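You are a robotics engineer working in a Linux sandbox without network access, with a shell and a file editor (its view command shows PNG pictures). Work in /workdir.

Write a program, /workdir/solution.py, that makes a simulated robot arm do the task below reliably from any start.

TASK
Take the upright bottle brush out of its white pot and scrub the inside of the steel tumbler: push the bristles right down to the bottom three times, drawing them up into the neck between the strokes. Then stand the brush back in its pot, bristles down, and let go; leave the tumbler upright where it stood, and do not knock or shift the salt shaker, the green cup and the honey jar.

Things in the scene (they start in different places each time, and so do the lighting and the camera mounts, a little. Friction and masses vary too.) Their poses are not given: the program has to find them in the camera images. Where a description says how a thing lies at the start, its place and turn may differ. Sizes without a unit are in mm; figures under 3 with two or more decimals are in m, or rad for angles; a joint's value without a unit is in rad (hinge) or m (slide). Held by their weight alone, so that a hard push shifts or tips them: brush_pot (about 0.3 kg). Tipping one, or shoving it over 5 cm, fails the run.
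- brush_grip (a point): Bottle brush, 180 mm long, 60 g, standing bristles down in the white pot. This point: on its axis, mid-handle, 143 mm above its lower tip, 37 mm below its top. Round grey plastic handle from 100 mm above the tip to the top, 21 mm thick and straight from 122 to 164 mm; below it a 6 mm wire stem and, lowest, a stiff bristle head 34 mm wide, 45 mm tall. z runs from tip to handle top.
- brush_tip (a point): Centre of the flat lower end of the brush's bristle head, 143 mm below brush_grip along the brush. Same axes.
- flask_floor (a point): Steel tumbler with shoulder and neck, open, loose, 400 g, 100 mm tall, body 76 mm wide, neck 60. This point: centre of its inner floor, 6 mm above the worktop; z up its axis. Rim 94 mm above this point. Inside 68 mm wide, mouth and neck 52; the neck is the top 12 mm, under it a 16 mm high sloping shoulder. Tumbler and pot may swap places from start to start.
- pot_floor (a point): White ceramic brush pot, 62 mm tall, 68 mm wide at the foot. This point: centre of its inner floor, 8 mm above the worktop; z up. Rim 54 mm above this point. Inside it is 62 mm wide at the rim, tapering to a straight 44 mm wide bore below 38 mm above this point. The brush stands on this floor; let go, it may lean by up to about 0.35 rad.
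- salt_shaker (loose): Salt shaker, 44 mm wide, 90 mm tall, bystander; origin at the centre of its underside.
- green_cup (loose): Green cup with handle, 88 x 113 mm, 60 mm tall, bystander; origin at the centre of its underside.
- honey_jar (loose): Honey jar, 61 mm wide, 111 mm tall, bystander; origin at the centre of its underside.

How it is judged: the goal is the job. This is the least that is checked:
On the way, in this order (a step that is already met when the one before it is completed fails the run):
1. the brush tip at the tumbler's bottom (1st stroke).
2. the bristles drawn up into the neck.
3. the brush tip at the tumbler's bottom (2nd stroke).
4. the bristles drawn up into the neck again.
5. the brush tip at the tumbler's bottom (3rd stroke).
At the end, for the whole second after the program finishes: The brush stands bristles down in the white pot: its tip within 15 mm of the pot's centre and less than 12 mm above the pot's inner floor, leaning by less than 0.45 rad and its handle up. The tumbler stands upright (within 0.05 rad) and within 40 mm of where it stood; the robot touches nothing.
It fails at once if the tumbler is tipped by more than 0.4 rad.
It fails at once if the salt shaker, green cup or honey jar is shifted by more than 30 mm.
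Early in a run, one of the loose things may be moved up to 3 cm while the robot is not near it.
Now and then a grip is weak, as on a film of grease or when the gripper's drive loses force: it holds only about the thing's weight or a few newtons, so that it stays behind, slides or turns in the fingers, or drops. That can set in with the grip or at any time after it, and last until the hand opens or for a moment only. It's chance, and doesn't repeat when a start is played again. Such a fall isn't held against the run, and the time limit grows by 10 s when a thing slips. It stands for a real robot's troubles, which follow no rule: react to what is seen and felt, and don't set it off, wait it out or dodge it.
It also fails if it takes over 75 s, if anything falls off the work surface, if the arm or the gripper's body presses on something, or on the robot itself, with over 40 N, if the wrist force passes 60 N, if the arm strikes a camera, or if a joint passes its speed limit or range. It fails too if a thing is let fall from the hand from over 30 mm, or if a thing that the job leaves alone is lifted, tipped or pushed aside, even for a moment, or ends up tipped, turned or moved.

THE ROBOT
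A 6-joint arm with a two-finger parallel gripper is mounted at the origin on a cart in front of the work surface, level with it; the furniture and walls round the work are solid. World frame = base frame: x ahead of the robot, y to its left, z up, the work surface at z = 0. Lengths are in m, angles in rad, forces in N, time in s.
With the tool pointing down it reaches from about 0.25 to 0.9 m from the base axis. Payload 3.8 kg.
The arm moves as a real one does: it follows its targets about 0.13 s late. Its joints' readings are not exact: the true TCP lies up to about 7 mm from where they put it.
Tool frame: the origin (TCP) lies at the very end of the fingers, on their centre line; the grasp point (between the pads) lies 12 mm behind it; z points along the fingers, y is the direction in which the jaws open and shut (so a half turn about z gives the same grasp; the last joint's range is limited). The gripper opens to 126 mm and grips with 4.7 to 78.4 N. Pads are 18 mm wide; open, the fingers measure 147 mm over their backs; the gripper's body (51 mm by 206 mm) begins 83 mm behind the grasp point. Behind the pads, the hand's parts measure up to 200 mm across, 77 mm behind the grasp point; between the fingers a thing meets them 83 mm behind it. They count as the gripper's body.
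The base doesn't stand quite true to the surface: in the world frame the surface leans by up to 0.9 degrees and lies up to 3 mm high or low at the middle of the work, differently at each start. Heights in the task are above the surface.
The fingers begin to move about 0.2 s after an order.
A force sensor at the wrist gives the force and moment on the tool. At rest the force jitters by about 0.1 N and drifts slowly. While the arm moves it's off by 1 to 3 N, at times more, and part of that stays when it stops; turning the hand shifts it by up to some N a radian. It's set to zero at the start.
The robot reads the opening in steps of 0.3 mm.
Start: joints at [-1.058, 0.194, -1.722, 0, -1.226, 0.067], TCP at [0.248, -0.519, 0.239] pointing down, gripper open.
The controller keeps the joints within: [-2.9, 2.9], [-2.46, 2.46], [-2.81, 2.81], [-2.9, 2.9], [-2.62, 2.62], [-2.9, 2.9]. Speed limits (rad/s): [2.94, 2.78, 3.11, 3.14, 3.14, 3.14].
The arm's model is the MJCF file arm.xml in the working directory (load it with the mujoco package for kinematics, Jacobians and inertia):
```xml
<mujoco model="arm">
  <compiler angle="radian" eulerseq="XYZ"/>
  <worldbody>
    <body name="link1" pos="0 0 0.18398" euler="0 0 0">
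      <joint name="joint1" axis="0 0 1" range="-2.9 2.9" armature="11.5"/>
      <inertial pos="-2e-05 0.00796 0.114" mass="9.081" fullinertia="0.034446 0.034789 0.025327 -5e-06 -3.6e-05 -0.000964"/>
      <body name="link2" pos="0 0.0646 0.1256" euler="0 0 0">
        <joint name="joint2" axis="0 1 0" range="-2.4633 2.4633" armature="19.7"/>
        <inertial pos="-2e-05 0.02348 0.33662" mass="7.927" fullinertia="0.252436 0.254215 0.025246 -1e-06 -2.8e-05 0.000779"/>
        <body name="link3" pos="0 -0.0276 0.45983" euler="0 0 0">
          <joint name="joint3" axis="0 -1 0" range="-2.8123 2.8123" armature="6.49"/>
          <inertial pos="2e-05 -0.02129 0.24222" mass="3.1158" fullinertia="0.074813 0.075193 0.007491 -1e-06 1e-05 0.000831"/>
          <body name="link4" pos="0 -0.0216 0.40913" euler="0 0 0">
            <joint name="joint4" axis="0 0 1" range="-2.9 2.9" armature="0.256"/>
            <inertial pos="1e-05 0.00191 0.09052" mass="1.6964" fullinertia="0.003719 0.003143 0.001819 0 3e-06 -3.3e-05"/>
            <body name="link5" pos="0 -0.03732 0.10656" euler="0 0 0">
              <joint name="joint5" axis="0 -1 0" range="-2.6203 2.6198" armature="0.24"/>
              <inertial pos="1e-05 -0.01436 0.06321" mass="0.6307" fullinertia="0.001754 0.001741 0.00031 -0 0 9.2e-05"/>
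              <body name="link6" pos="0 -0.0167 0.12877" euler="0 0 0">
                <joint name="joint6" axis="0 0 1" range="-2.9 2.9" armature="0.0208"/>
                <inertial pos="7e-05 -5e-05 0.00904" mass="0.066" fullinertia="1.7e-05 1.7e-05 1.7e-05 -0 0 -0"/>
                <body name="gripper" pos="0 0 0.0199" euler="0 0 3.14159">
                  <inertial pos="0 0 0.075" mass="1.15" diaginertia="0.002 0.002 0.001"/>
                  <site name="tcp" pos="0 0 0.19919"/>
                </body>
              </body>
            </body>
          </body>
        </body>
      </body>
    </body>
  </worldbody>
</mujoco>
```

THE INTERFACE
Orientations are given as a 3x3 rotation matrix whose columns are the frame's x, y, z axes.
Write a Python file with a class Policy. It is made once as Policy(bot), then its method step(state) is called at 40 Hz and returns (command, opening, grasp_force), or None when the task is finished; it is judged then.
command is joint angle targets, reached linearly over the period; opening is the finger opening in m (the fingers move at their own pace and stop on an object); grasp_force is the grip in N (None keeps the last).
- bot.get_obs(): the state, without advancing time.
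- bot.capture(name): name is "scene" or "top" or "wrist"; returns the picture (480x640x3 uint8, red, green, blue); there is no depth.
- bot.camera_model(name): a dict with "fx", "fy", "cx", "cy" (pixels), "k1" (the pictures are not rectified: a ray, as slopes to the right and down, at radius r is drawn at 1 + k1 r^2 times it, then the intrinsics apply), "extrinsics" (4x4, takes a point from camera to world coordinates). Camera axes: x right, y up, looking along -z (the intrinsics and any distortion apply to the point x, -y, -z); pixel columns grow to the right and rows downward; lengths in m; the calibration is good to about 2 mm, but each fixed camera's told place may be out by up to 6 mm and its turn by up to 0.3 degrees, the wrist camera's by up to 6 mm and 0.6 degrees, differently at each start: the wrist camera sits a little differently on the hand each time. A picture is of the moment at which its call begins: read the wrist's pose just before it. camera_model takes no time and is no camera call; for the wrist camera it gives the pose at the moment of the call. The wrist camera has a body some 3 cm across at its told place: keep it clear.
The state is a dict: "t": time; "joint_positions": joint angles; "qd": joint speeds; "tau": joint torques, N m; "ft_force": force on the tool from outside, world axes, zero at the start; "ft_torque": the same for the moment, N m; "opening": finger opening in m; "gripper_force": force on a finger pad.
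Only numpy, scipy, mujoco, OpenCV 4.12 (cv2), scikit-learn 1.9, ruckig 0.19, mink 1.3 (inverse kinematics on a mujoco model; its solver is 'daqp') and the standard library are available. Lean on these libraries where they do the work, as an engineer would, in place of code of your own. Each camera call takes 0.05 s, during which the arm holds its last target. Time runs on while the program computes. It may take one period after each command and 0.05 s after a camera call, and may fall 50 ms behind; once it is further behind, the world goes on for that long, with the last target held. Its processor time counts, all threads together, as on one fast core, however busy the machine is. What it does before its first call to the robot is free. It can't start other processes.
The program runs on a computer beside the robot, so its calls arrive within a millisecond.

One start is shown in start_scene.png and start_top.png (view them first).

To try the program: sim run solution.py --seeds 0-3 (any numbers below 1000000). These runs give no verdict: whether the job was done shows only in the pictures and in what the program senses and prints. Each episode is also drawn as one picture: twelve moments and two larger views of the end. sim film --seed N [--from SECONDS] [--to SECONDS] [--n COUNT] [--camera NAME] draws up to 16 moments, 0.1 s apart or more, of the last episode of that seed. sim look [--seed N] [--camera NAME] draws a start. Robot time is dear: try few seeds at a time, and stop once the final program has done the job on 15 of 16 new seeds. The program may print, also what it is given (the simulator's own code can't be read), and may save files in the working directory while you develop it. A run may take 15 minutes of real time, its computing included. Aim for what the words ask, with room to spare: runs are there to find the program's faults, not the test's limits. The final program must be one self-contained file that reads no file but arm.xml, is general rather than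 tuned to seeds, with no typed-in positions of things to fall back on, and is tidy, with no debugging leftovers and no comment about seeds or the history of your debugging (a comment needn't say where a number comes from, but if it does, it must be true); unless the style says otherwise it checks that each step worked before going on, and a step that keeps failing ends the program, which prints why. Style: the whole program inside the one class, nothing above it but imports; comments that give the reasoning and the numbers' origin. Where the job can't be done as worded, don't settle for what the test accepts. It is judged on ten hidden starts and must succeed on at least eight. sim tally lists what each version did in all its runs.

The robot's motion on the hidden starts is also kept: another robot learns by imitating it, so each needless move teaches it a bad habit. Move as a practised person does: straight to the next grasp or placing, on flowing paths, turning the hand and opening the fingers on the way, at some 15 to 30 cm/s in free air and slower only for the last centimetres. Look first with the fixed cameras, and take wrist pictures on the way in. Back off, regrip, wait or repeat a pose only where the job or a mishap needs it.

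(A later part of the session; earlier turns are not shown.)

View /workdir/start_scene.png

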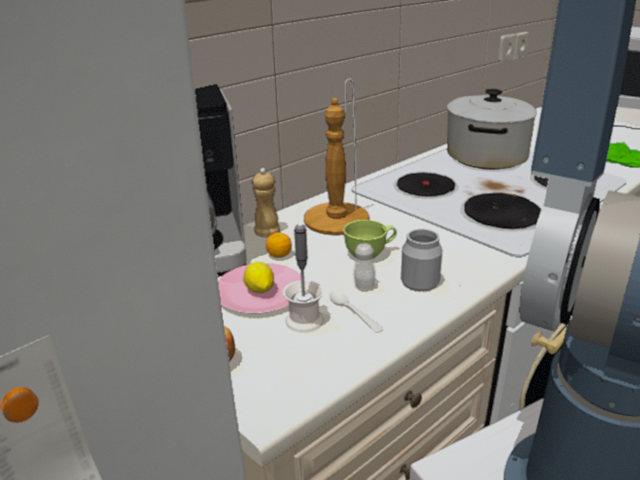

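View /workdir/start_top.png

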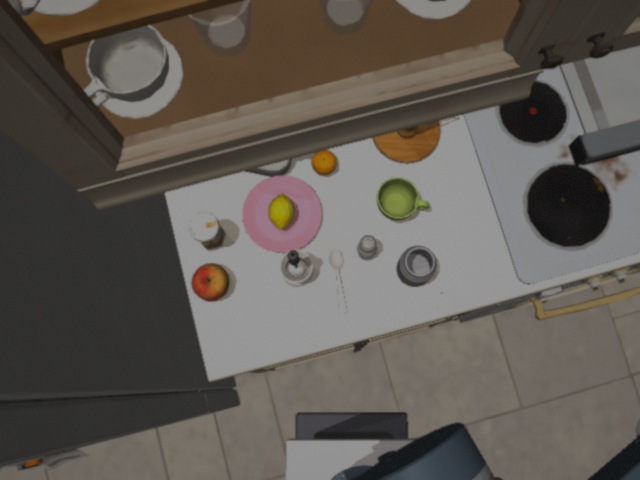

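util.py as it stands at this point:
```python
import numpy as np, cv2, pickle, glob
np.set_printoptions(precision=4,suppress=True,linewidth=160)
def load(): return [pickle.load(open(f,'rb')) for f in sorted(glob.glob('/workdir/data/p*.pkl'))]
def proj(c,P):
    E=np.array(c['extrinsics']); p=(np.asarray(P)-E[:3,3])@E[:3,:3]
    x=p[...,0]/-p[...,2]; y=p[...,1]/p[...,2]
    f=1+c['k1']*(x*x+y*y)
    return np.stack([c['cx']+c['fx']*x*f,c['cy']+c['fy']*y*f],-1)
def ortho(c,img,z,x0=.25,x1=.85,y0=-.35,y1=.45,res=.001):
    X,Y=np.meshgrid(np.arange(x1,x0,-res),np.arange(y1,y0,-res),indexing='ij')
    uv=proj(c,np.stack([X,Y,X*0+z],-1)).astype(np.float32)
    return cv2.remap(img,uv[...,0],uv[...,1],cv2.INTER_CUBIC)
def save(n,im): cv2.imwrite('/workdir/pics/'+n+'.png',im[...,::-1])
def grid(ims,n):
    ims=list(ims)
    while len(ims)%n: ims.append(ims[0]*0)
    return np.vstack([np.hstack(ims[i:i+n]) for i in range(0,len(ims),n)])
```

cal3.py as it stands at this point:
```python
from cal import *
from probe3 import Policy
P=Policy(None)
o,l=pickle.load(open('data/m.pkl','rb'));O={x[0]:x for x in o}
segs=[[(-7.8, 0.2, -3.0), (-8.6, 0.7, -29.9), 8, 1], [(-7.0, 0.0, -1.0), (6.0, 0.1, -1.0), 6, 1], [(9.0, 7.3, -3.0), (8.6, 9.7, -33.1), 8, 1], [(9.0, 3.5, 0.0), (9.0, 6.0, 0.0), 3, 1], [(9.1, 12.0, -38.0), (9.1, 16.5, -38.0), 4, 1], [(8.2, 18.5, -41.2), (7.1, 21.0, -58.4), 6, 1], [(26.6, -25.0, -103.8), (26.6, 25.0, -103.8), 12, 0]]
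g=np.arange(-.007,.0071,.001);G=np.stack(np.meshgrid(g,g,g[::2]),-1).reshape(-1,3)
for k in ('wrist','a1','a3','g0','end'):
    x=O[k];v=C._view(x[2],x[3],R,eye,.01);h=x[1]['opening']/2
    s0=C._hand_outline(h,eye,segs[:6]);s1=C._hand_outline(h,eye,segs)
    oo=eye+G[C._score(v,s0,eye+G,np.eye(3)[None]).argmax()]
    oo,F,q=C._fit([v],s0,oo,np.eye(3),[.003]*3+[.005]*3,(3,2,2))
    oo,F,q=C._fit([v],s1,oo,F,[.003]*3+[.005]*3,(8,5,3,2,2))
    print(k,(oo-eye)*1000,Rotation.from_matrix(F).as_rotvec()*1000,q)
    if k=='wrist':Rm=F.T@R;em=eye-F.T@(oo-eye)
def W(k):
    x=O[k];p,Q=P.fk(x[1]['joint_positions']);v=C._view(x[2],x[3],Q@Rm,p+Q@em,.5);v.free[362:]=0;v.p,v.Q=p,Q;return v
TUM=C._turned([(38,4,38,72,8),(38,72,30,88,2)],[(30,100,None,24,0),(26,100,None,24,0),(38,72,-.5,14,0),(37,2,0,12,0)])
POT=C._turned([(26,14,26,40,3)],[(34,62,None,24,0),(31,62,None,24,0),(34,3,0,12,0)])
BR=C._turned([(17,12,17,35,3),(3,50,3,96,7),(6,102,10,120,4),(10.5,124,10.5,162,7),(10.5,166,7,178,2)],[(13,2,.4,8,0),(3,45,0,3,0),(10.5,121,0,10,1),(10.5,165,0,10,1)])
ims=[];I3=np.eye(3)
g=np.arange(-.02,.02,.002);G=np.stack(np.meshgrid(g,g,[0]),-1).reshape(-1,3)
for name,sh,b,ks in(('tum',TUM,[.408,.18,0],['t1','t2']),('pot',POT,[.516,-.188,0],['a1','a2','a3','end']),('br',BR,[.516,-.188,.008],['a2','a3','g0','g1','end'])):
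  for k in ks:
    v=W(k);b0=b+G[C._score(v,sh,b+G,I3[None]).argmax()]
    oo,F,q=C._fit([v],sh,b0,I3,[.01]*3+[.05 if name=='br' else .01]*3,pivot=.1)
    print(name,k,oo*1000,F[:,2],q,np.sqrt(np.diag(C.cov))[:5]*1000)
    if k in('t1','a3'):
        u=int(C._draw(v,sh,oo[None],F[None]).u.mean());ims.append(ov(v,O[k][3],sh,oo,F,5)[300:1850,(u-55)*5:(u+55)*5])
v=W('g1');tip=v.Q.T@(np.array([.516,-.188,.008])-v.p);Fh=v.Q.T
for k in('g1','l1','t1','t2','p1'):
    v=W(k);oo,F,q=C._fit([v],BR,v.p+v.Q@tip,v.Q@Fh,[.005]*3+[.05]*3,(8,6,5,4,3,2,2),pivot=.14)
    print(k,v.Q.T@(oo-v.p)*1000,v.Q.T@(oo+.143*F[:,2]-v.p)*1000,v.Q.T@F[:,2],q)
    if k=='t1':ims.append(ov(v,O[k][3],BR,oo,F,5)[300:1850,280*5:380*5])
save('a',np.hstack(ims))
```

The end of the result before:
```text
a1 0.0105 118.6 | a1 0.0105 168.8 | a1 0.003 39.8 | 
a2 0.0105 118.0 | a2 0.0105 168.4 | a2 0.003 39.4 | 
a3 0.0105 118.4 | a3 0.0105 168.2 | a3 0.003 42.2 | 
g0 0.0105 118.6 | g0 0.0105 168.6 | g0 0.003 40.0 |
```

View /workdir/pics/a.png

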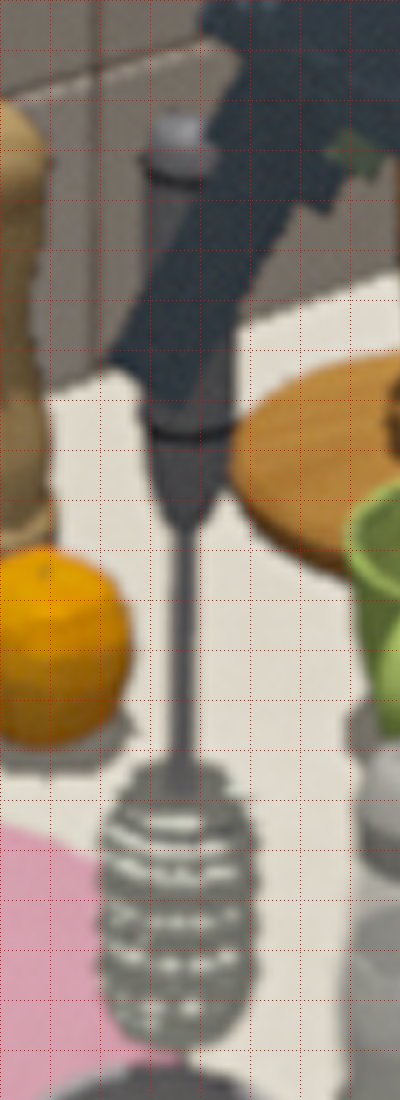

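```bash
cd /workdir; cat > solution.py <<'E'
from types import SimpleNamespace

import cv2
import mujoco
import numpy as np
from scipy.ndimage import maximum_filter
from scipy.spatial.transform import Rotation


class Policy:
    """Scrub the tumbler with the bottle brush, then stand the brush back in its pot.

    Seeing: pot, tumbler and brush are bodies of revolution of known size, so they are found by
    laying their outlines over the pictures' edges. The fixed cameras give their places to about
    a centimetre. The wrist camera, calibrated on the fingers, gives the last millimetres and
    shows how the brush sits in the hand. The floors of pot and tumbler are found by touch.

    Moving: a pose is (x, y, z of the TCP, heading, roll, tilt). The path is a sum of smooth
    moves that overlap in time, so corners are rounded and a correction needs no stop.

    The job is a generator that yields once a control period. Units are m, rad, N and s, except
    in the tables of outlines, which are in mm.
    """

    class Dropped(Exception):
        """The brush is not in the hand."""

    class Stuck(Exception):
        """A step keeps failing, so the program ends."""

    DT = 0.025
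    UP = np.array([0.0, 0.0, 1.0])
    UPRIGHT = np.eye(3)

    GRIP_AT = 0.143      # mid-handle, from the tip
    PAD_BACK = 0.012     # the grasp point lies this far behind the TCP
    OPEN = 0.065         # 22 mm of room on either side of the 21 mm handle
    FORCE = 20.0         # ample for 60 g, yet low, so that a jammed brush can give way
    STANDOFF = 0.08      # back along the fingers: their ends are then 2 cm above the handle
    CARRY_HEIGHT = 0.13  # tip over the worktop; tumbler and bystanders are 111 mm at most
    NECK_HEIGHT = 0.076  # tip over the floor: the 45 mm head fills the neck (82 to 94 mm)

    # A wall cabinet overhangs the work, just where the wrist of an upright hand would be. So the
    # hand leans back by TILT, the camera on its low side, from where it sees the brush and the
    # vessel under it.
    TILT = 0.52

    SPEED = 0.28         # free air
    NEAR_SPEED = 0.18    # into and out of a vessel
    CREEP = 0.010        # touching costs 9 N/mm, so the arm's 0.13 s lag adds about 12 N
    TOUCH = 4.5          # above the force sensor's 1 to 3 N error in motion

    # ------------------------------------------------------------------ set-up and interface

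    def __init__(self, bot):
        self.bot = bot
        cv2.setNumThreads(1)
        self.model = mujoco.MjModel.from_xml_path("arm.xml")
        self.data = mujoco.MjData(self.model)

        # Sizes are the task's. The pot's waist and rim, the handle's taper and its two dark
        # rings, and the rounding of the bristle head were measured in pictures.
        tumbler = self._turned(
            [(38, 4, 38, 72, 6), (38, 72, 30, 88, 2)],
            [(30, 100, None, 20, 0), (26, 100, None, 20, 0), (38, 72, -0.5, 12, 0), (37, 2, 0, 10, 0)])
        pot = self._turned(
            [(26, 14, 26, 40, 3)],
            [(34, 62, None, 20, 0), (31, 62, None, 20, 0), (34, 3, 0, 12, 0)])
        self.brush_shape = self._turned(
            [(16.5, 12, 16.5, 32, 3), (3, 52, 3, 96, 6), (6.5, 103, 10, 117, 3), (10.5, 124, 10.5, 164, 6)],
            [(12.5, 2, 0.4, 8, 0), (3, 42, 0, 3, 0), (10.3, 118.5, 0, 12, 1), (10.5, 168.5, 0, 12, 1)])
        # floor, rim: heights over the worktop; mouth: inner radius at the rim; play: how far the
        # 34 mm head can stand off centre; doubt: how far off the floor's height may be.
        self.pot = SimpleNamespace(name="pot", shape=pot, floor=0.008, rim=0.062, mouth=0.031,
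                                   play=0.005, base=None, doubt=None)
        self.tumbler = SimpleNamespace(name="tumbler", shape=tumbler, floor=0.006, rim=0.100, mouth=0.026,
                                       play=0.017, base=None, doubt=None)

        self.vessel = self.pot   # what the brush is in or over
        self.held = None         # the brush's tip and frame in the tool frame
        self.slipped = False     # the brush has moved in the fingers since it was grasped
        self.strokes = 0
        self.raised = False      # the bristles have been up in the neck since the last stroke

        self.clock = 0.0
        self.moves = []
        self.opening = self.OPEN
        self.state = self.q = self.goal = self.home = self.mount = None
        self.job = self._job()

    def step(self, state):
        self.state = state
        try:
            next(self.job)
        except StopIteration:
            return None
        except self.Stuck as reason:
            print(f"Stopped after {self.strokes} strokes: {reason}")
            return None
        self.clock += self.DT
        q = self._ik(self._target(self.clock), self.q)
        # 2 rad/s is safely under every joint's speed limit.
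        self.q = self.q + (q - self.q) / max(1.0, np.abs(q - self.q).max() / (2.0 * self.DT))
        return self.q, self.opening, self.FORCE

    # ------------------------------------------------------------------ the job

    def _job(self):
        self.q = np.array(self.state["joint_positions"], float)
        tcp, R = self._fk(self.q)
        self.goal = self.home = np.r_[tcp, self._angles(R, tcp)]
        self._calibrate_wrist()
        self._survey()
        brush = yield from self._approach()
        # One grasp does the job. After a slip the brush is stood in a vessel and taken afresh.
        for _ in range(6):
            try:
                yield from self._grasp(*brush)
                yield from self._scrub()
                yield from self._release()
            except self.Dropped as reason:
                print(f"At {self.state['t']:.1f} s {reason}; looking for it")
                self.held, self.opening = None, self.OPEN
                self._halt(0.25)
            brush = yield from self._find_brush()
            if self.strokes == 3 and self.vessel is self.pot:
                print(f"Done at {self.state['t']:.1f} s: three strokes, and the brush stands in its pot")
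                return
        raise self.Stuck("the brush keeps slipping")

    def _scrub(self):
        """Go on with the job until the brush stands on the pot's floor, or on any after a slip."""
        while True:
            if self.strokes == 3:
                yield from self._carry(self.pot)
            elif self.vessel is self.pot:
                yield from self._carry(self.tumbler)
            else:
                yield from self._draw_up()
            yield from self._press()
            if self.vessel is self.tumbler and self.raised:
                self.strokes, self.raised = min(self.strokes + 1, 3), False
            if self.slipped or self.vessel is self.pot:
                return

    def _approach(self):
        """Head for the brush, correcting the aim with a wrist picture on the way in."""
        self._move(self._standoff(self._grip_pose(self._floor(self.pot), self.UP)), self.SPEED)
        for ahead in (0.4, 0.0, -0.3):
            yield from self._run(ahead)
            view = self._wrist_view()
            brush = self._locate(self.pot, view) and self._standing_brush(view, self.pot, 0.012)
            if brush:
                return brush
        return (yield from self._find_brush())

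    def _grasp(self, tip, frame):
        pose = self._grip_pose(tip, frame[:, 2])
        self._move(self._standoff(pose), self.SPEED, 0.25)
        yield from self._run(0.3)
        self._move(pose, self.NEAR_SPEED, 0.35)
        # The fingers start 0.2 s late, so they meet the handle just as the arm comes to rest.
        yield from self._run(0.05)
        self.opening = 0.0
        widths = []
        for _ in range(50):
            yield
            widths.append(self.state["opening"])
            if widths[-1] < 0.03 and len(widths) > 3 and widths[-4] - widths[-1] < 0.0005:
                break
        if not 0.017 < widths[-1] < 0.025:
            self.opening = self.OPEN
            yield from self._run(-0.8)
            self._move(self._standoff(pose), self.NEAR_SPEED, 0.35)
            yield from self._run(0.0)
            raise self.Dropped("the fingers missed the brush")
        # The pads have centred the handle and lined it up; the picture gives the rest.
        tcp, R = self._fk(self.state["joint_positions"])
        axis = R.T @ frame[:, 2] * [1, 0, 1]
        self.held = R.T @ (tip - tcp) * [1, 0, 1], self._frames(axis[None])[0]
        self.held = self._brush_in_hand(self._wrist_view())
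        self.slipped = False
        self.pot.doubt = self.tumbler.doubt = 0.003
        # A brush that leaned or stood aside is first set straight, or it would catch under the neck.
        floor = self._floor(self.vessel)
        if frame[2, 2] < np.cos(0.1) or np.linalg.norm((tip - floor)[:2]) > 0.006:
            self._move(self._hold_pose(floor + 0.01 * self.UP), 0.1, 0.35)
            yield from self._run(0.2)

    def _carry(self, to):
        """Lift the brush out and take it over the other vessel, unless it slips on the way up."""
        start = self.vessel
        self._move(self._hold_pose(start.base + self.CARRY_HEIGHT * self.UP), self.NEAR_SPEED, 0.35)
        while self._tip(planned=True)[2] < start.base[2] + start.rim:
            yield from self._tick()
        self._check_grip(self._wrist_view())
        if self.slipped:
            self._halt(0.2)
            yield from self._run(0.0)
            return
        self._move(self._hold_pose(to.base + self.CARRY_HEIGHT * self.UP), self.SPEED)
        for ahead in (0.4, 0.0, -0.3):
            yield from self._run(ahead)
            view = self._wrist_view()
            self._check_grip(view)
            if self._locate(to, view):
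                break
        else:
            raise self.Stuck(f"the wrist camera can't find the {to.name}")
        self.vessel, self.raised = to, to is self.tumbler
        self._move(self._hold_pose(to.base + self.CARRY_HEIGHT * self.UP), self.SPEED, 0.2)
        yield from self._run(0.2)

    def _draw_up(self):
        floor = self._floor(self.tumbler)
        self._move(self._hold_pose(floor + self.NECK_HEIGHT * self.UP), self.NEAR_SPEED, 0.3)
        yield from self._run(0.0)
        self._check_grip(self._wrist_view())
        # The picture is taken at the turning point, while the lagging arm is still rising.
        self.raised = self._tip()[2] - floor[2] > self.NECK_HEIGHT - 0.012

    def _press(self):
        """Push the brush down until its tip is on the vessel's floor."""
        vessel = self.vessel
        for _ in range(4):
            floor = self._floor(vessel)
            # A quick move whose slowing down runs into a creep through the floor's height.
            ramp = 0.3
            above = vessel.doubt + self.CREEP * ramp / 2
            self._move(self._hold_pose(floor + above * self.UP), self.NEAR_SPEED, ramp)
            creeping, forces, felt = False, [], False
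            while not felt and (not creeping or self._time_left() > -0.15):
                if not creeping and self._time_left() <= ramp:
                    self._move(self._hold_pose(floor - 0.006 * self.UP), self.CREEP, ramp)
                    creeping = True
                yield from self._tick()
                forces.append(self.state["ft_force"][2])
                height = self._tip()[2] - floor[2]
                felt = forces[-1] - np.median(forces) > (self.TOUCH if height < 0.012 else 2 * self.TOUCH)
            if felt:
                # Give back the lead that the targets had over the arm, and with it the pressure.
                self._halt(self.DT)
                lead = self._tip()[2] - self._tip(planned=True)[2]
                self._move(self.goal + [0, 0, lead, 0, 0, 0], self.SPEED, 0.05)
                if height < 0.012:
                    vessel.base[2] += height
                    vessel.doubt = 0.0
                    return
                print(f"At {self.state['t']:.1f} s the brush caught {height * 1000:.0f} mm above the floor")
                self._move(self.goal + [0, 0, 0.015, 0, 0, 0], self.NEAR_SPEED, 0.2)
                yield from self._run(-0.3)
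            view = self._wrist_view()
            self._check_grip(view)
            # A weak grip lets the brush slide up before any force is felt; then the picture tells.
            height = self._tip()[2] - floor[2]
            if not felt and self.slipped and height < 0.005:
                return
            if not self._locate(vessel, view, 0.02) or height < 0:
                vessel.base[2] = floor[2] - vessel.floor + min(height, 0.0)
        raise self.Stuck(f"the brush won't go down to the {vessel.name}'s floor")

    def _release(self):
        self.held, self.opening = None, self.OPEN
        for _ in range(60):
            yield
            if self.state["opening"] > 0.032:
                break
        else:
            raise self.Stuck("the fingers don't open")
        self._move(self._standoff(self.goal), self.NEAR_SPEED, 0.35)
        yield from self._run(-0.1)

    def _check_grip(self, view):
        """Note whether the brush has slid or turned in the fingers, and if so how it sits now."""
        tip, frame = self._brush_in_hand(view)
        if np.linalg.norm(tip - self.held[0]) > 0.004:
            print(f"At {self.state['t']:.1f} s the brush has slipped "
                  f"{np.linalg.norm(tip - self.held[0]) * 1000:.0f} mm in the fingers")
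            self.held, self.slipped = (tip, frame), True

    def _find_brush(self):
        """Find the brush after it was let go or lost."""
        vessel = self.vessel
        lookout = self._standoff(self._grip_pose(self._floor(vessel), self.UP))
        for _ in range(2):
            if self._time_left() > 0 or np.linalg.norm((lookout - self.goal)[:3]) > 0.02:
                self._move(lookout, self.SPEED, 0.35)
                yield from self._run(-0.2)
            view = self._wrist_view()
            brush = self._standing_brush(view, vessel, 0.075)
            if brush:
                return brush
            yield from self._run(-0.7)
        raise self.Stuck("the brush is lost")

    # ------------------------------------------------------------------ poses of the hand

    def _floor(self, vessel):
        return vessel.base + vessel.floor * self.UP

    def _tip(self, planned=False):
        """The held brush's tip, by the joint readings or by the present target."""
        if planned:
            pose = self._target(self.clock)
            return pose[:3] + self._rotation(pose[3:]) @ self.held[0]
        tcp, R = self._fk(self.state["joint_positions"])
        return tcp + R @ self.held[0]

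    def _standoff(self, pose):
        return pose - np.r_[self.STANDOFF * self._rotation(pose[3:])[:, 2], 0, 0, 0]

    @staticmethod
    def _headings(point):
        """Headings for work at a point, best first. The best keeps the last joint off its stop,
        the wrist off the cooker hood on the right, and the hand's body off the fridge on the left."""
        best = 0.4 + 1.3 * np.arctan2(point[1], point[0])
        return best + np.array([0, 0.2, -0.2, 0.4, -0.4, 0.6, 0.8, 1.0, 1.2])

    def _grip_pose(self, tip, axis):
        """The pose that takes a standing or leaning brush by mid-handle, the pads flat along it."""
        grip = tip + self.GRIP_AT * axis
        poses = []
        for slant in self.TILT + np.array([0, 0.12, -0.12, 0.24]):
            for heading in self._headings(tip):
                x, y, z = Rotation.from_euler("z", -heading).apply(axis)
                angles = np.array([heading, np.arctan2(-y, z), slant - np.arcsin(x)])
                poses.append(np.r_[grip + self.PAD_BACK * self._rotation(angles)[:, 2], angles])
        return self._first_clear(poses, lambda pose: [pose, self._standoff(pose)])

    def _hold_pose(self, tip):
        """The pose that holds the brush upright with its tip at the given point."""
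        x, y, z = self.held[1][:, 2]
        poses = []
        for heading in self._headings(tip):
            angles = np.array([heading, np.arcsin(y), np.clip(np.arctan2(-x, -z), 0.35, 0.85)])
            poses.append(np.r_[tip - self._rotation(angles) @ self.held[0], angles])
        # The heading has to serve from the floor to the carrying height, so as not to turn midway.
        return self._first_clear(poses, lambda pose: [pose + [0, 0, h - tip[2], 0, 0, 0]
                                                      for h in (0.0, self.CARRY_HEIGHT)])

    def _first_clear(self, poses, needs):
        """The first pose whose needed poses all have 2 cm of room, or else the one with the most."""
        room = []
        for pose in poses:
            room.append(min(self._room(p) for p in needs(pose)))
            if room[-1] > 0.02:
                return pose
        if max(room) < 0:
            raise self.Stuck("the arm has no room to reach the brush's place")
        return poses[int(np.argmax(room))]

    def _room(self, pose):
        """Distance of arm and hand from the built-in furniture; negative if out of reach."""
        bearing = np.arctan2(pose[1], pose[0])
        q = self._ik(pose, np.array([bearing, 0, -2.0, 0, -1.0, np.pi + bearing - pose[3]]), 30)
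        tcp, R = self._fk(q)
        if np.linalg.norm(tcp - pose[:3]) > 0.001 or np.any(np.abs(q) > self.model.jnt_range[:, 1] - 0.12):
            return -1.0
        # Spheres along forearm and wrist, at the ends of the gripper's body, and round the camera.
        joints = self.data.xpos[3:]
        arm = np.vstack([np.linspace(a, b, 4) for a, b in zip(joints, joints[1:])])
        hand = tcp + np.array([[0, 0.085, -0.11], [0, -0.085, -0.11], [0, 0.085, -0.15],
                               [0, -0.085, -0.15], [0.07, 0, -0.18]]) @ R.T
        x, y, z = np.vstack([arm, hand]).T
        radius = np.r_[np.full(len(arm), 0.055), np.full(len(hand), 0.027)]
        # The furniture's faces, triangulated with the cameras; its run is turned 0.255 rad to the base.
        deep, left = x * np.cos(0.255) + y * np.sin(0.255), y * np.cos(0.255) - x * np.sin(0.255)
        cabinet = [0.58 - deep, 0.53 - z]
        hood = [0.466 - deep, 0.55 - z, left + 0.39]
        fridge = [0.27 - deep, 0.24 - left]
        return min((np.linalg.norm(np.maximum(gaps, 0), axis=0) - radius).min() for gaps in (cabinet, hood, fridge))

    # ------------------------------------------------------------------ kinematics and motion

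    @staticmethod
    def _rotation(angles):
        """Tool frame: fingers down, tilted towards the heading, the camera on the side behind."""
        return Rotation.from_euler("ZXY", angles * [1, 1, -1]).as_matrix() * [-1, 1, -1]

    @staticmethod
    def _angles(R, point):
        """Inverse of _rotation, with the heading on the turn that the last joint can reach."""
        heading, roll, tilt = Rotation.from_matrix(R * [-1, 1, -1]).as_euler("ZXY") * [1, 1, -1]
        bearing = np.arctan2(point[1], point[0])
        return np.array([bearing + (heading - bearing) % (2 * np.pi), roll, tilt])

    def _fk(self, q):
        self.data.qpos[:] = q
        mujoco.mj_kinematics(self.model, self.data)
        return self.data.site_xpos[0].copy(), self.data.site_xmat[0].reshape(3, 3).copy()

    def _ik(self, pose, q, rounds=6):
        """Damped Newton steps from q, which keep the arm on its present branch."""
        R, J = self._rotation(pose[3:]), np.zeros((6, 6))
        limit = self.model.jnt_range[:, 1] - 0.05
        for _ in range(rounds):
            tcp, now = self._fk(q)
            error = np.r_[pose[:3] - tcp, cv2.Rodrigues(R @ now.T)[0].ravel()]
            if np.abs(error).max() < 2e-5:
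                break
            mujoco.mj_comPos(self.model, self.data)
            mujoco.mj_jacSite(self.model, self.data, J[:3], J[3:], 0)
            dq = np.linalg.solve(J.T @ J + 1e-4 * np.eye(6), J.T @ error)
            q = np.clip(q + dq / max(1.0, np.abs(dq).max() / 0.4), -limit, limit)
        return q

    def _move(self, goal, speed, ramp=0.5):
        """Start a move to the goal, on top of those under way. A radian counts as 0.22 m."""
        change = goal - self.goal
        length = max(np.linalg.norm(change[:3]), 0.22 * np.linalg.norm(change[3:]))
        self.moves.append((self.clock, max(length / speed, ramp), ramp, change))
        self.goal = goal

    def _target(self, t):
        """The pose at time t. Each move speeds up and slows down along half a cosine."""
        def covered(t, ramp):
            if t >= ramp:
                return t - ramp / 2
            return t / 2 - ramp / (2 * np.pi) * np.sin(np.pi * t / ramp) if t > 0 else 0.0

        pose = self.goal.copy()
        for start, cruise, ramp, change in self.moves:
            pose -= change * (1 - (covered(t - start, ramp) - covered(t - start - cruise, ramp)) / cruise)
        return pose

    def _halt(self, ramp):
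        """Swap the moves under way for the slowing-down half of one."""
        pose = self._target(self.clock)
        velocity = (pose - self._target(self.clock - 0.001)) / 0.001
        self.moves = [(self.clock - ramp, ramp, ramp, velocity * ramp)]
        self.goal = pose + velocity * ramp / 2

    def _time_left(self):
        return max(start + cruise + ramp for start, cruise, ramp, _ in self.moves) - self.clock

    def _run(self, ahead):
        """Let the moves run until they have this long to go (negative: until they are long over)."""
        while self._time_left() > ahead:
            yield from self._tick()

    def _tick(self):
        yield
        # Even the stem would keep the fingers 6 mm apart.
        if self.held is not None and self.state["opening"] < 0.004:
            raise self.Dropped("the brush slid out of the fingers")

    # ------------------------------------------------------------------ finding the things

    def _calibrate_wrist(self):
        """Find how the wrist camera really sits on the hand, from the outline of the open fingers."""
        camera = self.bot.camera_model("wrist")
        tcp, R = self._fk(self.q)
        told = np.array(camera["extrinsics"])
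        eye, turn = R.T @ (told[:3, 3] - tcp), R.T @ told[:3, :3] * [1, -1, -1]
        view = self._view(camera, self.bot.capture("wrist"), turn, eye, 0.01)
        # Straight edges in the tool frame, y counted from the pad's face, as fitted to wrist
        # pictures: the pad's far side and end, the finger's back and end, and its root.
        finger = [((-7.8, 0.2, -3), (-8.6, 0.7, -30), 8), ((-7, 0, -1), (6, 0.1, -1), 6),
                  ((9, 7.3, -3), (8.6, 9.7, -33), 8), ((9, 3.5, 0), (9, 6, 0), 3),
                  ((9.1, 12, -38), (9.1, 16.5, -38), 4), ((8.2, 18.5, -41), (7.1, 21, -58.5), 6)]
        half = [0, self.state["opening"] * 500, 0]
        fingers = [(np.add(a, half) * [1, side, 1], np.add(b, half) * [1, side, 1], count)
                   for a, b, count in finger for side in (-1, 1)]
        body = [((26.6, -25, -103.8), (26.6, 25, -103.8), 12)]
        shape = self._straight(fingers, eye)
        span = np.arange(-0.008, 0.0081, 0.001)
        shifts = eye + self._grid(span, span, span[::2] - 0.002)
        origin = shifts[self._score(view, shape, shifts, self.UPRIGHT[None]).argmax()]
        sigma = [0.003] * 3 + [0.005] * 3   # half the mount's stated 6 mm and 0.6 degrees
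        origin, frame, _ = self._fit([view], shape, origin, self.UPRIGHT, sigma, (3, 2, 2))
        # The body's edge is so near the camera that it can be matched only from this first fit.
        origin, frame, match = self._fit([view], self._straight(fingers + body, eye), origin, frame, sigma,
                                         (8, 5, 3, 2, 2))
        if match < 0.4:
            raise self.Stuck("the wrist camera doesn't show the fingers")
        self.mount = frame.T @ turn, eye - frame.T @ (origin - eye)

    def _survey(self):
        """Find the tumbler and the pot with the brush, anywhere in reach, with the fixed cameras."""
        xs, ys = np.arange(0.30, 0.66, 0.005), np.arange(-0.32, 0.34, 0.005)
        places = self._grid(xs, ys, [0.0])
        for _ in range(3):
            views = [self._fixed_view("top"), self._fixed_view("scene")]
            matches = []
            for vessel in (self.tumbler, self.pot):
                scores = [self._score(view, vessel.shape, places, self.UPRIGHT[None]) for view in views]
                if vessel is self.pot:
                    # White on white is faint; the dark brush standing in it tells the pot apart.
                    scores[1] += self._score(views[1], self.brush_shape, places + self.pot.floor * self.UP,
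                                             self.UPRIGHT[None])
                # The two cameras may disagree by a centimetre.
                total = scores[0] + maximum_filter(scores[1].reshape(len(xs), -1), 5).ravel()
                vessel.base = places[total.argmax()].copy()
                matches.append(total.max())
            if min(matches) > 0.4 and np.linalg.norm(self.pot.base - self.tumbler.base) > 0.07:
                return
        raise self.Stuck("the fixed cameras don't show the tumbler and the pot with the brush")

    def _locate(self, vessel, view, span=0.045):
        """Refine a vessel's place in a wrist picture. The span allows for its having been moved."""
        offsets = np.arange(-span, span + 0.001, 0.002)
        places = vessel.base + self._grid(offsets, offsets, [0.0])
        base = places[self._score(view, vessel.shape, places, self.UPRIGHT[None]).argmax()]
        base, _, match = self._fit([view], vessel.shape, base, self.UPRIGHT, [0.01] * 3 + [0.01] * 3,
                                   (3, 3, 2, 2, 2), vessel.rim)
        found = match > 0.35 and abs(base[2]) < 0.02
        if found:
            vessel.base = base
        return found

    def _standing_brush(self, view, vessel, span):
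        """Tip and frame of a brush in the vessel, its handle up to span off centre; None if absent."""
        floor = self._floor(vessel)
        steps = np.arange(-span, span + 0.001, 0.002)
        handles = self._grid(steps, steps, [0.0])
        off = np.linalg.norm(handles, axis=1, keepdims=True) + 1e-9
        handles, off = handles[off[:, 0] <= span], off[off[:, 0] <= span]
        # The tip is under the handle, in the middle, or against the opposite wall.
        toward = handles * np.minimum(1, vessel.play / off)
        tips = np.vstack([toward, 0 * toward, -toward])
        leans = (np.tile(handles, (3, 1)) - tips) / self.GRIP_AT
        sines = np.linalg.norm(leans, axis=1, keepdims=True)
        frames = self._frames(leans + np.sqrt(1 - sines ** 2) * self.UP)
        tips = floor + tips + 0.013 * sines * self.UP   # a leaning head stands on its edge
        shape = self._inside(self.brush_shape, vessel)
        best = self._score(view, shape, tips, frames).argmax()
        tip, frame, match = self._fit([view], shape, tips[best], frames[best], [0.005, 0.005, 0.002] + [0.1] * 3,
                                      (6, 4, 3, 2, 2))
        inside = np.linalg.norm((tip - floor)[:2]) < vessel.play + 0.01 and abs(tip[2] - floor[2]) < 0.012
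        return (tip, frame) if match > 0.5 and inside else None

    def _brush_in_hand(self, view):
        """Tip and frame of the held brush, in the tool frame. It can slide and turn between the pads."""
        tip, frame = self.held
        slides, turns, _ = self._grid(np.arange(-0.05, 0.0301, 0.002), np.arange(-0.48, 0.481, 0.02), [0.0]).T
        pad = -self.PAD_BACK * self.UP
        turned = Rotation.from_euler("y", turns[:, None]).as_matrix()
        tips = view.tcp + (pad + turned @ (tip - pad) + slides[:, None] * (turned @ frame[:, 2])) @ view.hand.T
        frames = view.hand @ turned @ frame
        shape = self._inside(self.brush_shape, self.vessel)
        best = self._score(view, shape, tips, frames).argmax()
        tip, frame, match = self._fit([view], shape, tips[best], frames[best], [0.004] * 3 + [0.05] * 3,
                                      (6, 4, 3, 2, 2), self.GRIP_AT)
        if match < 0.3:
            return self.held
        return view.hand.T @ (tip - view.tcp), view.hand.T @ frame

    # ------------------------------------------------------------------ outlines in pictures
    # A shape is a function of a view and of K poses (origins, frames). It gives N points of the
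    # outline: a basis for each pose, the points and their tangents in that basis, which of them
    # face the camera, and which lie on a dark line instead of on an edge.

    @staticmethod
    def _turned(flanks, rings):
        """A body of revolution. Flanks (r0, z0, r1, z1, points) are seen where the sight grazes them.
        Rings (r, z, slope, points, is a line) are seen where the wall, of slope dr/dz, faces the
        camera, or all round if the slope is None."""
        rows = []
        for r0, z0, r1, z1, count in flanks:
            for s in (np.arange(count) + 0.5) / count:
                rows += [(r0 + s * (r1 - r0), z0 + s * (z1 - z0), (r1 - r0) / (z1 - z0), side, 1, 0)
                         for side in (-1, 1)]
        for r, z, slope, count, line in rings:
            arc, slope = (np.pi, np.nan) if slope is None else (1.8, slope)
            rows += [(r, z, slope, arc * ((2 * i + 1) / count - 1), 0, line) for i in range(count)]
        r, z, slope, angle, flank, line = np.array(rows, np.float32).T
        r, z, flank = r / 1000, z / 1000, flank > 0

        def shape(view, origins, frames):
            axis = np.broadcast_to(frames[:, :, 2], origins.shape)
            sight = view.eye - origins
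            height = np.sum(sight * axis, 1, keepdims=True)
            distance = np.linalg.norm(sight - height * axis, axis=1, keepdims=True)
            front = (sight - height * axis) / distance
            graze = (r + slope * (height.astype(np.float32) - z)) / distance.astype(np.float32)
            cos = np.where(flank, np.clip(graze, -1, 1), np.cos(angle))
            sin = np.where(flank, angle * np.sqrt(1 - cos * cos), np.sin(angle))
            points = np.stack(np.broadcast_arrays(r * cos, r * sin, z), 1)
            tangents = np.stack(np.broadcast_arrays(np.where(flank, slope * cos, -sin),
                                                    np.where(flank, slope * sin, cos), flank), 1)
            seen = np.where(flank, np.abs(graze) < 1, ~(cos < graze))
            return np.stack([front, np.cross(axis, front), axis], 2), points, tangents, seen, line > 0
        return shape

    @staticmethod
    def _straight(edges, origin):
        """A body with straight edges (from, to, points), about the given origin."""
        spots = [(np.array(a), np.array(b), (i + 0.5) / count) for a, b, count in edges for i in range(count)]
        points = np.float32([(a + s * (b - a)) / 1000 - origin for a, b, s in spots]).T[None]
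        tangents = np.float32([b - a for a, b, _ in spots]).T[None]
        seen = np.ones(len(spots), bool)
        return lambda view, origins, frames: (frames, points, tangents, seen, ~seen)

    def _inside(self, shape, vessel):
        """The shape without what is below the vessel's rim and can't be seen through its mouth."""
        rim = vessel.base + vessel.rim * self.UP

        def hidden_shape(view, origins, frames):
            basis, points, tangents, seen, line = shape(view, origins, frames)
            p = basis.astype(np.float32) @ points + (origins - rim).astype(np.float32)[:, :, None]
            eye = (view.eye - rim).astype(np.float32)
            s = p[:, 2] / (p[:, 2] - eye[2])
            x, y = (p[:, i] + s * (eye[i] - p[:, i]) for i in (0, 1))
            hidden = (p[:, 2] < 0) & (x * x + y * y > vessel.mouth ** 2)
            return basis, points, tangents, seen & ~hidden, line
        return hidden_shape

    @staticmethod
    def _grid(xs, ys, zs):
        return np.stack(np.meshgrid(xs, ys, zs, indexing="ij"), -1).reshape(-1, 3)

    @staticmethod
    def _frames(axes):
        """Frames with these z axes, none of which may be exactly along the direction used below."""
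        z = axes / np.linalg.norm(axes, axis=1, keepdims=True)
        x = np.cross([0.1, 1.0, -0.3], z)
        x /= np.linalg.norm(x, axis=1, keepdims=True)
        return np.stack([x, np.cross(z, x), z], 2)

    def _fixed_view(self, name):
        camera = self.bot.camera_model(name)
        pose = np.array(camera["extrinsics"])
        # Its stated errors move the picture by some 3 pixels.
        return self._view(camera, self.bot.capture(name), pose[:3, :3] * [1, -1, -1], pose[:3, 3], 3.0)

    def _wrist_view(self):
        state = self.bot.get_obs()
        image = self.bot.capture("wrist")
        tcp, hand = self._fk(state["joint_positions"])
        turn, eye = self.mount
        view = self._view(self.bot.camera_model("wrist"), image, hand @ turn, tcp + hand @ eye, 0.1)
        view.tcp, view.hand = tcp, hand
        # Mask the hand's own parts: the fingers, their roots and the body, as boxes in the tool frame.
        half = state["opening"] / 2 + 0.002
        boxes = [self._grid([-0.01, 0.01], [side * half, side * (half + width)], depth)
                 for side in (-1, 1) for width, depth in ((0.01, [0.001, -0.04]), (0.022, [-0.036, -0.1]))]
        for box in boxes + [self._grid([0.0, 0.027], [-0.1, 0.1], [-0.103, -0.135])]:
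            p = (box - eye) @ turn
            corners = np.stack(self._pixels(view, p[:, 0] / p[:, 2], p[:, 1] / p[:, 2]), 1)
            cv2.fillConvexPoly(view.free, cv2.convexHull(corners.astype(np.int32)), 0)
        return view

    @staticmethod
    def _view(camera, image, turn, eye, slack):
        """A picture made ready for matching. turn has the columns right, down and ahead; slack is
        how many pixels the whole picture may be out."""
        # The square root evens out contrast between light and shadow.
        smooth = cv2.GaussianBlur(cv2.sqrt(image.astype(np.float32)), (0, 0), 0.8)
        gx, gy = (cv2.Sobel(smooth, -1, dx, 1 - dx, scale=1 / 8) for dx in (1, 0))
        mean = np.full((1, 3), 1 / 3, np.float32)
        xx, yy, xy = (cv2.transform(product, mean) for product in (gx * gx, gy * gy, gx * gy))
        # Edge direction as a doubled angle, which is blind to the sign of the contrast. Its length
        # levels off at 1, so that a hard shadow counts little more than a faint true edge.
        size = cv2.sqrt(xx + yy) + 1e-6
        gain = 1 / (size * (size + 0.25))
        field = cv2.GaussianBlur(cv2.merge([(xx - yy) * gain, 2 * xy * gain]), (0, 0), 1.0)
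        return SimpleNamespace(camera=camera, turn=turn, eye=eye, slack=slack, image=smooth, field=field,
                               free=np.ones(image.shape[:2], np.uint8))

    @staticmethod
    def _pixels(view, x, y):
        fx, fy, cx, cy, k1 = (float(view.camera[key]) for key in ("fx", "fy", "cx", "cy", "k1"))
        bend = 1 + k1 * np.minimum(x * x + y * y, 1)
        return cx + fx * bend * x, cy + fy * bend * y

    def _project(self, view, shape, origins, frames):
        """The outline's points in the camera frame, with their pixels and their normals in the picture."""
        basis, points, tangents, seen, line = shape(view, origins, frames)
        basis = (view.turn.T @ basis).astype(np.float32)
        p = basis @ points + ((origins - view.eye) @ view.turn).astype(np.float32)[:, :, None]
        t = basis @ tangents
        x, y = p[:, 0] / p[:, 2], p[:, 1] / p[:, 2]
        nx, ny = t[:, 1] - y * t[:, 2], x * t[:, 2] - t[:, 0]
        length = np.sqrt(nx * nx + ny * ny) + 1e-9
        u, v = self._pixels(view, x, y)
        seen = seen & (cv2.remap(view.free, u, v, cv2.INTER_NEAREST) > 0)
        return SimpleNamespace(p=p, u=u, v=v, nx=nx / length, ny=ny / length, seen=seen, line=line)

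    def _score(self, view, shape, origins, frames):
        """For each pose, from 0 to 1, how well the outline runs along edges."""
        scores = []
        for i in range(0, len(origins), 500):   # in lots that fit the processor's cache
            o = self._project(view, shape, origins[i:i + 500], frames[i:i + 500] if len(frames) > 1 else frames)
            field = cv2.remap(view.field, o.u, o.v, cv2.INTER_LINEAR)
            along = np.maximum(field[..., 0] * (o.nx * o.nx - o.ny * o.ny) + field[..., 1] * 2 * o.nx * o.ny, 0)
            # An outline that is mostly hidden must not win on a few lucky points.
            scores.append((along * o.seen).sum(1) / np.maximum(o.seen.sum(1), 0.5 * o.seen.shape[1]))
        return np.concatenate(scores)

    def _nearest_edges(self, view, shape, origin, frame, shift, reach):
        """For each visible point of the outline: the point, its normal, how many pixels along that
        the best edge within reach lies, and that edge's weight."""
        o = self._project(view, shape, origin[None], frame[None])
        seen = o.seen[0]
        normals = np.c_[o.nx[0], o.ny[0]]
        steps = np.arange(-reach - 2, reach + 2.1, 0.5)
        spots = (np.c_[o.u[0], o.v[0]] + shift)[:, None] + steps[:, None] * normals[:, None]
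        strip = cv2.remap(view.image, spots.astype(np.float32), None, cv2.INTER_CUBIC,
                          borderMode=cv2.BORDER_REPLICATE)
        edge = np.sqrt(np.mean((strip[:, 4:-2] - strip[:, 2:-4]) ** 2, 2))
        grey = strip.mean(2)
        dark_line = np.maximum((grey[:, :-6] + grey[:, 6:]) / 2 - grey[:, 3:-3], 0)
        response = np.where(o.line[:, None], dark_line, edge)
        before, peak, after, steps = response[:, :-2], response[:, 1:-1], response[:, 2:], steps[4:-4]
        merit = (peak >= before) * (peak > after) * peak / (peak + 0.3) * np.exp(-0.5 * (steps / reach) ** 2)
        best = np.arange(len(merit)), merit.argmax(1)
        before, peak, after = before[best], peak[best], after[best]
        between = np.clip(0.25 * (after - before) / np.maximum(2 * peak - before - after, 1e-6), -0.25, 0.25)
        weight = (merit[best] > 0) * peak ** 2 / (peak ** 2 + 0.15 ** 2)   # 0.15: about the pictures' noise
        return o.p[0].T[seen].astype(float), normals[seen], (steps[best[1]] + between)[seen], weight[seen]

    def _fit(self, views, shape, origin, frame, sigma, reaches, pivot=0.0):
        """Robust Gauss-Newton fit of a pose to the edges, one round for each reach (pixels). sigma is
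        how far the pose may be out, in place and in turn about a point at pivot up the axis.
        Returns the origin, the frame, and the share of the outline that lies on edges."""
        prior = 1 / np.r_[sigma, np.repeat([view.slack for view in views], 2)] ** 2
        x = np.zeros(len(prior))
        centre, start = origin + pivot * frame[:, 2], frame
        for reach in reaches:
            H, b, matched, total = np.diag(prior), -prior * x, 0.0, 0
            for i, view in enumerate(views):
                own = slice(6 + 2 * i, 8 + 2 * i)
                p, normals, offsets, weights = self._nearest_edges(view, shape, origin, frame, x[own], reach)
                pull = np.c_[normals, -np.sum(normals * p[:, :2], 1) / p[:, 2]] @ view.turn.T
                pull *= view.camera["fx"] / p[:, 2:]
                J = np.zeros((len(p), len(x)))
                J[:, :3], J[:, own] = pull, normals
                J[:, 3:6] = np.cross(p @ view.turn.T + view.eye - centre - x[:3], pull)
                # Cauchy weights; an edge is good to about 0.7 pixels.
                w = weights / (1 + (offsets / (0.35 * reach)) ** 2) / 0.7 ** 2
                H += J.T @ (J * w[:, None])
                b += J.T @ (w * offsets)
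                matched, total = matched + weights @ (np.abs(offsets) < 1), total + len(p)
            x += np.linalg.solve(H, b)
            frame = Rotation.from_rotvec(x[3:6]).as_matrix() @ start
            origin = centre + x[:3] - pivot * frame[:, 2]
        return origin, frame, matched / max(total, 30)
E
cat > offline.py <<'E'
from util import *
from solution import *
import time
class Bot:
    def camera_model(s,n): return s.d[n][0]
    def capture(s,n): return s.d[n][1]
    def get_obs(s): return s.d['st']
def start(d):
    b=Bot();b.d=d;P=Policy(b);P.state=d['st'];P.q=np.array(d['st']['joint_positions']);P._calibrate_wrist();return P
def spy(P):
    f=P._fit
    def g(*a,**k):
        r=f(*a,**k);P.match=r[2];return r
    P._fit=g
if __name__=='__main__':
  for d in load():
    t=time.process_time();P=start(d);t1=time.process_time();P._survey();print(P.tumbler.base,P.pot.base,P.mount[1],round(t1-t,2),round(time.process_time()-t1,2))
  o,l=pickle.load(open('data/m.pkl','rb'));O={x[0]:x for x in o}
  P=start({'st':o[0][1],**{n:O[n][2:] for n in('top','scene','wrist')}});P._survey();spy(P)
  def W(k):
    P.bot.d={'st':O[k][1],'wrist':O[k][2:]};return P._wrist_view()
  for k in('a1','a2','a3','end'):
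    t=time.process_time();v=W(k);P._locate(P.pot,v);m=P.match;b=P._standing_brush(v,P.pot,.012);print(k,P.pot.base*1000,m,b[0]*1000,b[1][:,2],P.match,time.process_time()-t)
    t=time.process_time();b=P._standing_brush(v,P.pot,.075);print('    wide',b[0]*1000,b[1][:,2],P.match,time.process_time()-t)
  v=W('g1');P.held=v.hand.T@(b[0]-v.tcp),v.hand.T@b[1];print(P.held[0]*1000)
  for k in('g1','l1','t1','t2','p1'):
    t=time.process_time();v=W(k);h=P._brush_in_hand(v);print(k,h[0]*1000,h[1][:,2],P.match,time.process_time()-t)
E
python offline.py
```

```text
[0.46  0.215 0.   ] [ 0.44  -0.035  0.   ] [ 0.0722  0.0011 -0.1774] 0.16 0.77
[ 0.51  -0.165  0.   ] [0.465 0.22  0.   ] [ 0.073  -0.0075 -0.1765] 0.1 0.76
[ 0.52  -0.145  0.   ] [0.46  0.195 0.   ] [ 0.0745 -0.0055 -0.179 ] 0.1 0.67
[0.41 0.18 0.  ] [ 0.515 -0.19   0.   ] [ 0.0694 -0.0057 -0.1754] 0.06 0.59
[0.41 0.11 0.  ] [ 0.445 -0.075  0.   ] [ 0.0658 -0.0062 -0.1795] 0.06 0.67
[ 0.51 -0.09  0.  ] [0.47  0.125 0.   ] [ 0.0683 -0.005  -0.1822] 0.1 0.65
[ 0.49  -0.135  0.   ] [0.47  0.165 0.   ] [ 0.0696 -0.0076 -0.1736] 0.1 0.7
[0.47 0.17 0.  ] [ 0.465 -0.12   0.   ] [ 0.0693 -0.0021 -0.1766] 0.09 0.68
[ 0.46 -0.05  0.  ] [0.425 0.145 0.   ] [ 0.0715 -0.0019 -0.1767] 0.1 0.71
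[0.425 0.17  0.   ] [ 0.51  -0.105  0.   ] [ 0.0707 -0.0079 -0.1758] 0.09 0.68
[ 0.485 -0.165  0.   ] [0.435 0.09  0.   ] [ 0.0735  0.0002 -0.181 ] 0.09 0.72
[ 0.45  -0.155  0.   ] [0.4  0.16 0.  ] [ 0.0746 -0.0058 -0.1805] 0.1 0.65
[0.385 0.245 0.   ] [ 0.545 -0.06   0.   ] [ 0.0708 -0.0079 -0.1748] 0.1 0.65
[0.405 0.17  0.   ] [ 0.495 -0.02   0.   ] [ 0.068  -0.0048 -0.1739] 0.1 0.67
[0.45 0.21 0.  ] [ 0.57 -0.09  0.  ] [ 0.0728 -0.0071 -0.1769] 0.09 0.67
[ 0.47  -0.105  0.   ] [0.43  0.115 0.   ] [ 0.0683  0.0015 -0.1746] 0.09 0.68
[0.42  0.165 0.   ] [ 0.515 -0.105  0.   ] [ 0.0729 -0.0032 -0.1752] 0.09 0.63
[ 0.525 -0.135  0.   ] [0.495 0.16  0.   ] [ 0.0663 -0.0038 -0.1734] 0.1 0.7
a1 [ 518.6499 -184.9099   -1.3591] 0.6274229 [ 518.5342 -185.1434    4.9767] [0.0053 0.0197 0.9998] 0.83641815 0.060214630000000824
    wide [ 518.5455 -185.1701    4.925 ] [0.0055 0.0201 0.9998] 0.83632827 0.22728304500000007
a2 [ 519.7791 -185.5907   -0.5125] 0.6624997 [ 519.0196 -185.1813    4.9242] [0.0075 0.0024 1.    ] 0.79985946 0.0882144719999971
    wide [ 519.2116 -185.1564    4.7162] [0.0076 0.0025 1.    ] 0.80003214 0.2104738089999998
a3 [ 519.4987 -185.1194   -0.2476] 0.6925048 [ 519.9174 -185.2601    5.1731] [ 0.0013 -0.0006  1.    ] 0.8188474 0.0866937849999978
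    wide [ 519.9228 -185.2477    5.08  ] [ 0.0019 -0.0007  1.    ] 0.8189138 0.21953780699999825
end [ 519.3979 -185.2743   -0.0622] 0.7399381 [ 519.0804 -186.6214    4.7521] [ 0.0194 -0.0101  0.9998] 0.8163315 0.08599478500000046
    wide [ 519.765  -186.6051    5.4921] [ 0.0104 -0.01    0.9999] 0.8010465 0.21749183000000016
[ 69.075    1.5728 116.1434]
g1 [ 72.0699   1.4636 115.7984] [-0.5253 -0.0118 -0.8508] 0.76435566 0.0802494220000014
l1 [ 69.8774   1.4563 115.7766] [-0.5063 -0.0118 -0.8623] 0.786082 0.07823115600000108
t1 [ 69.1843   1.4141 115.2965] [-0.4995 -0.0116 -0.8662] 0.8275319 0.07732641699999832
t2 [ 69.629    1.2801 115.1909] [-0.5024 -0.0102 -0.8646] 0.77193534 0.07432459199999997
p1 [ 70.199    1.504  116.0219] [-0.5095 -0.0127 -0.8604] 0.7484375 0.07245937400000102
```

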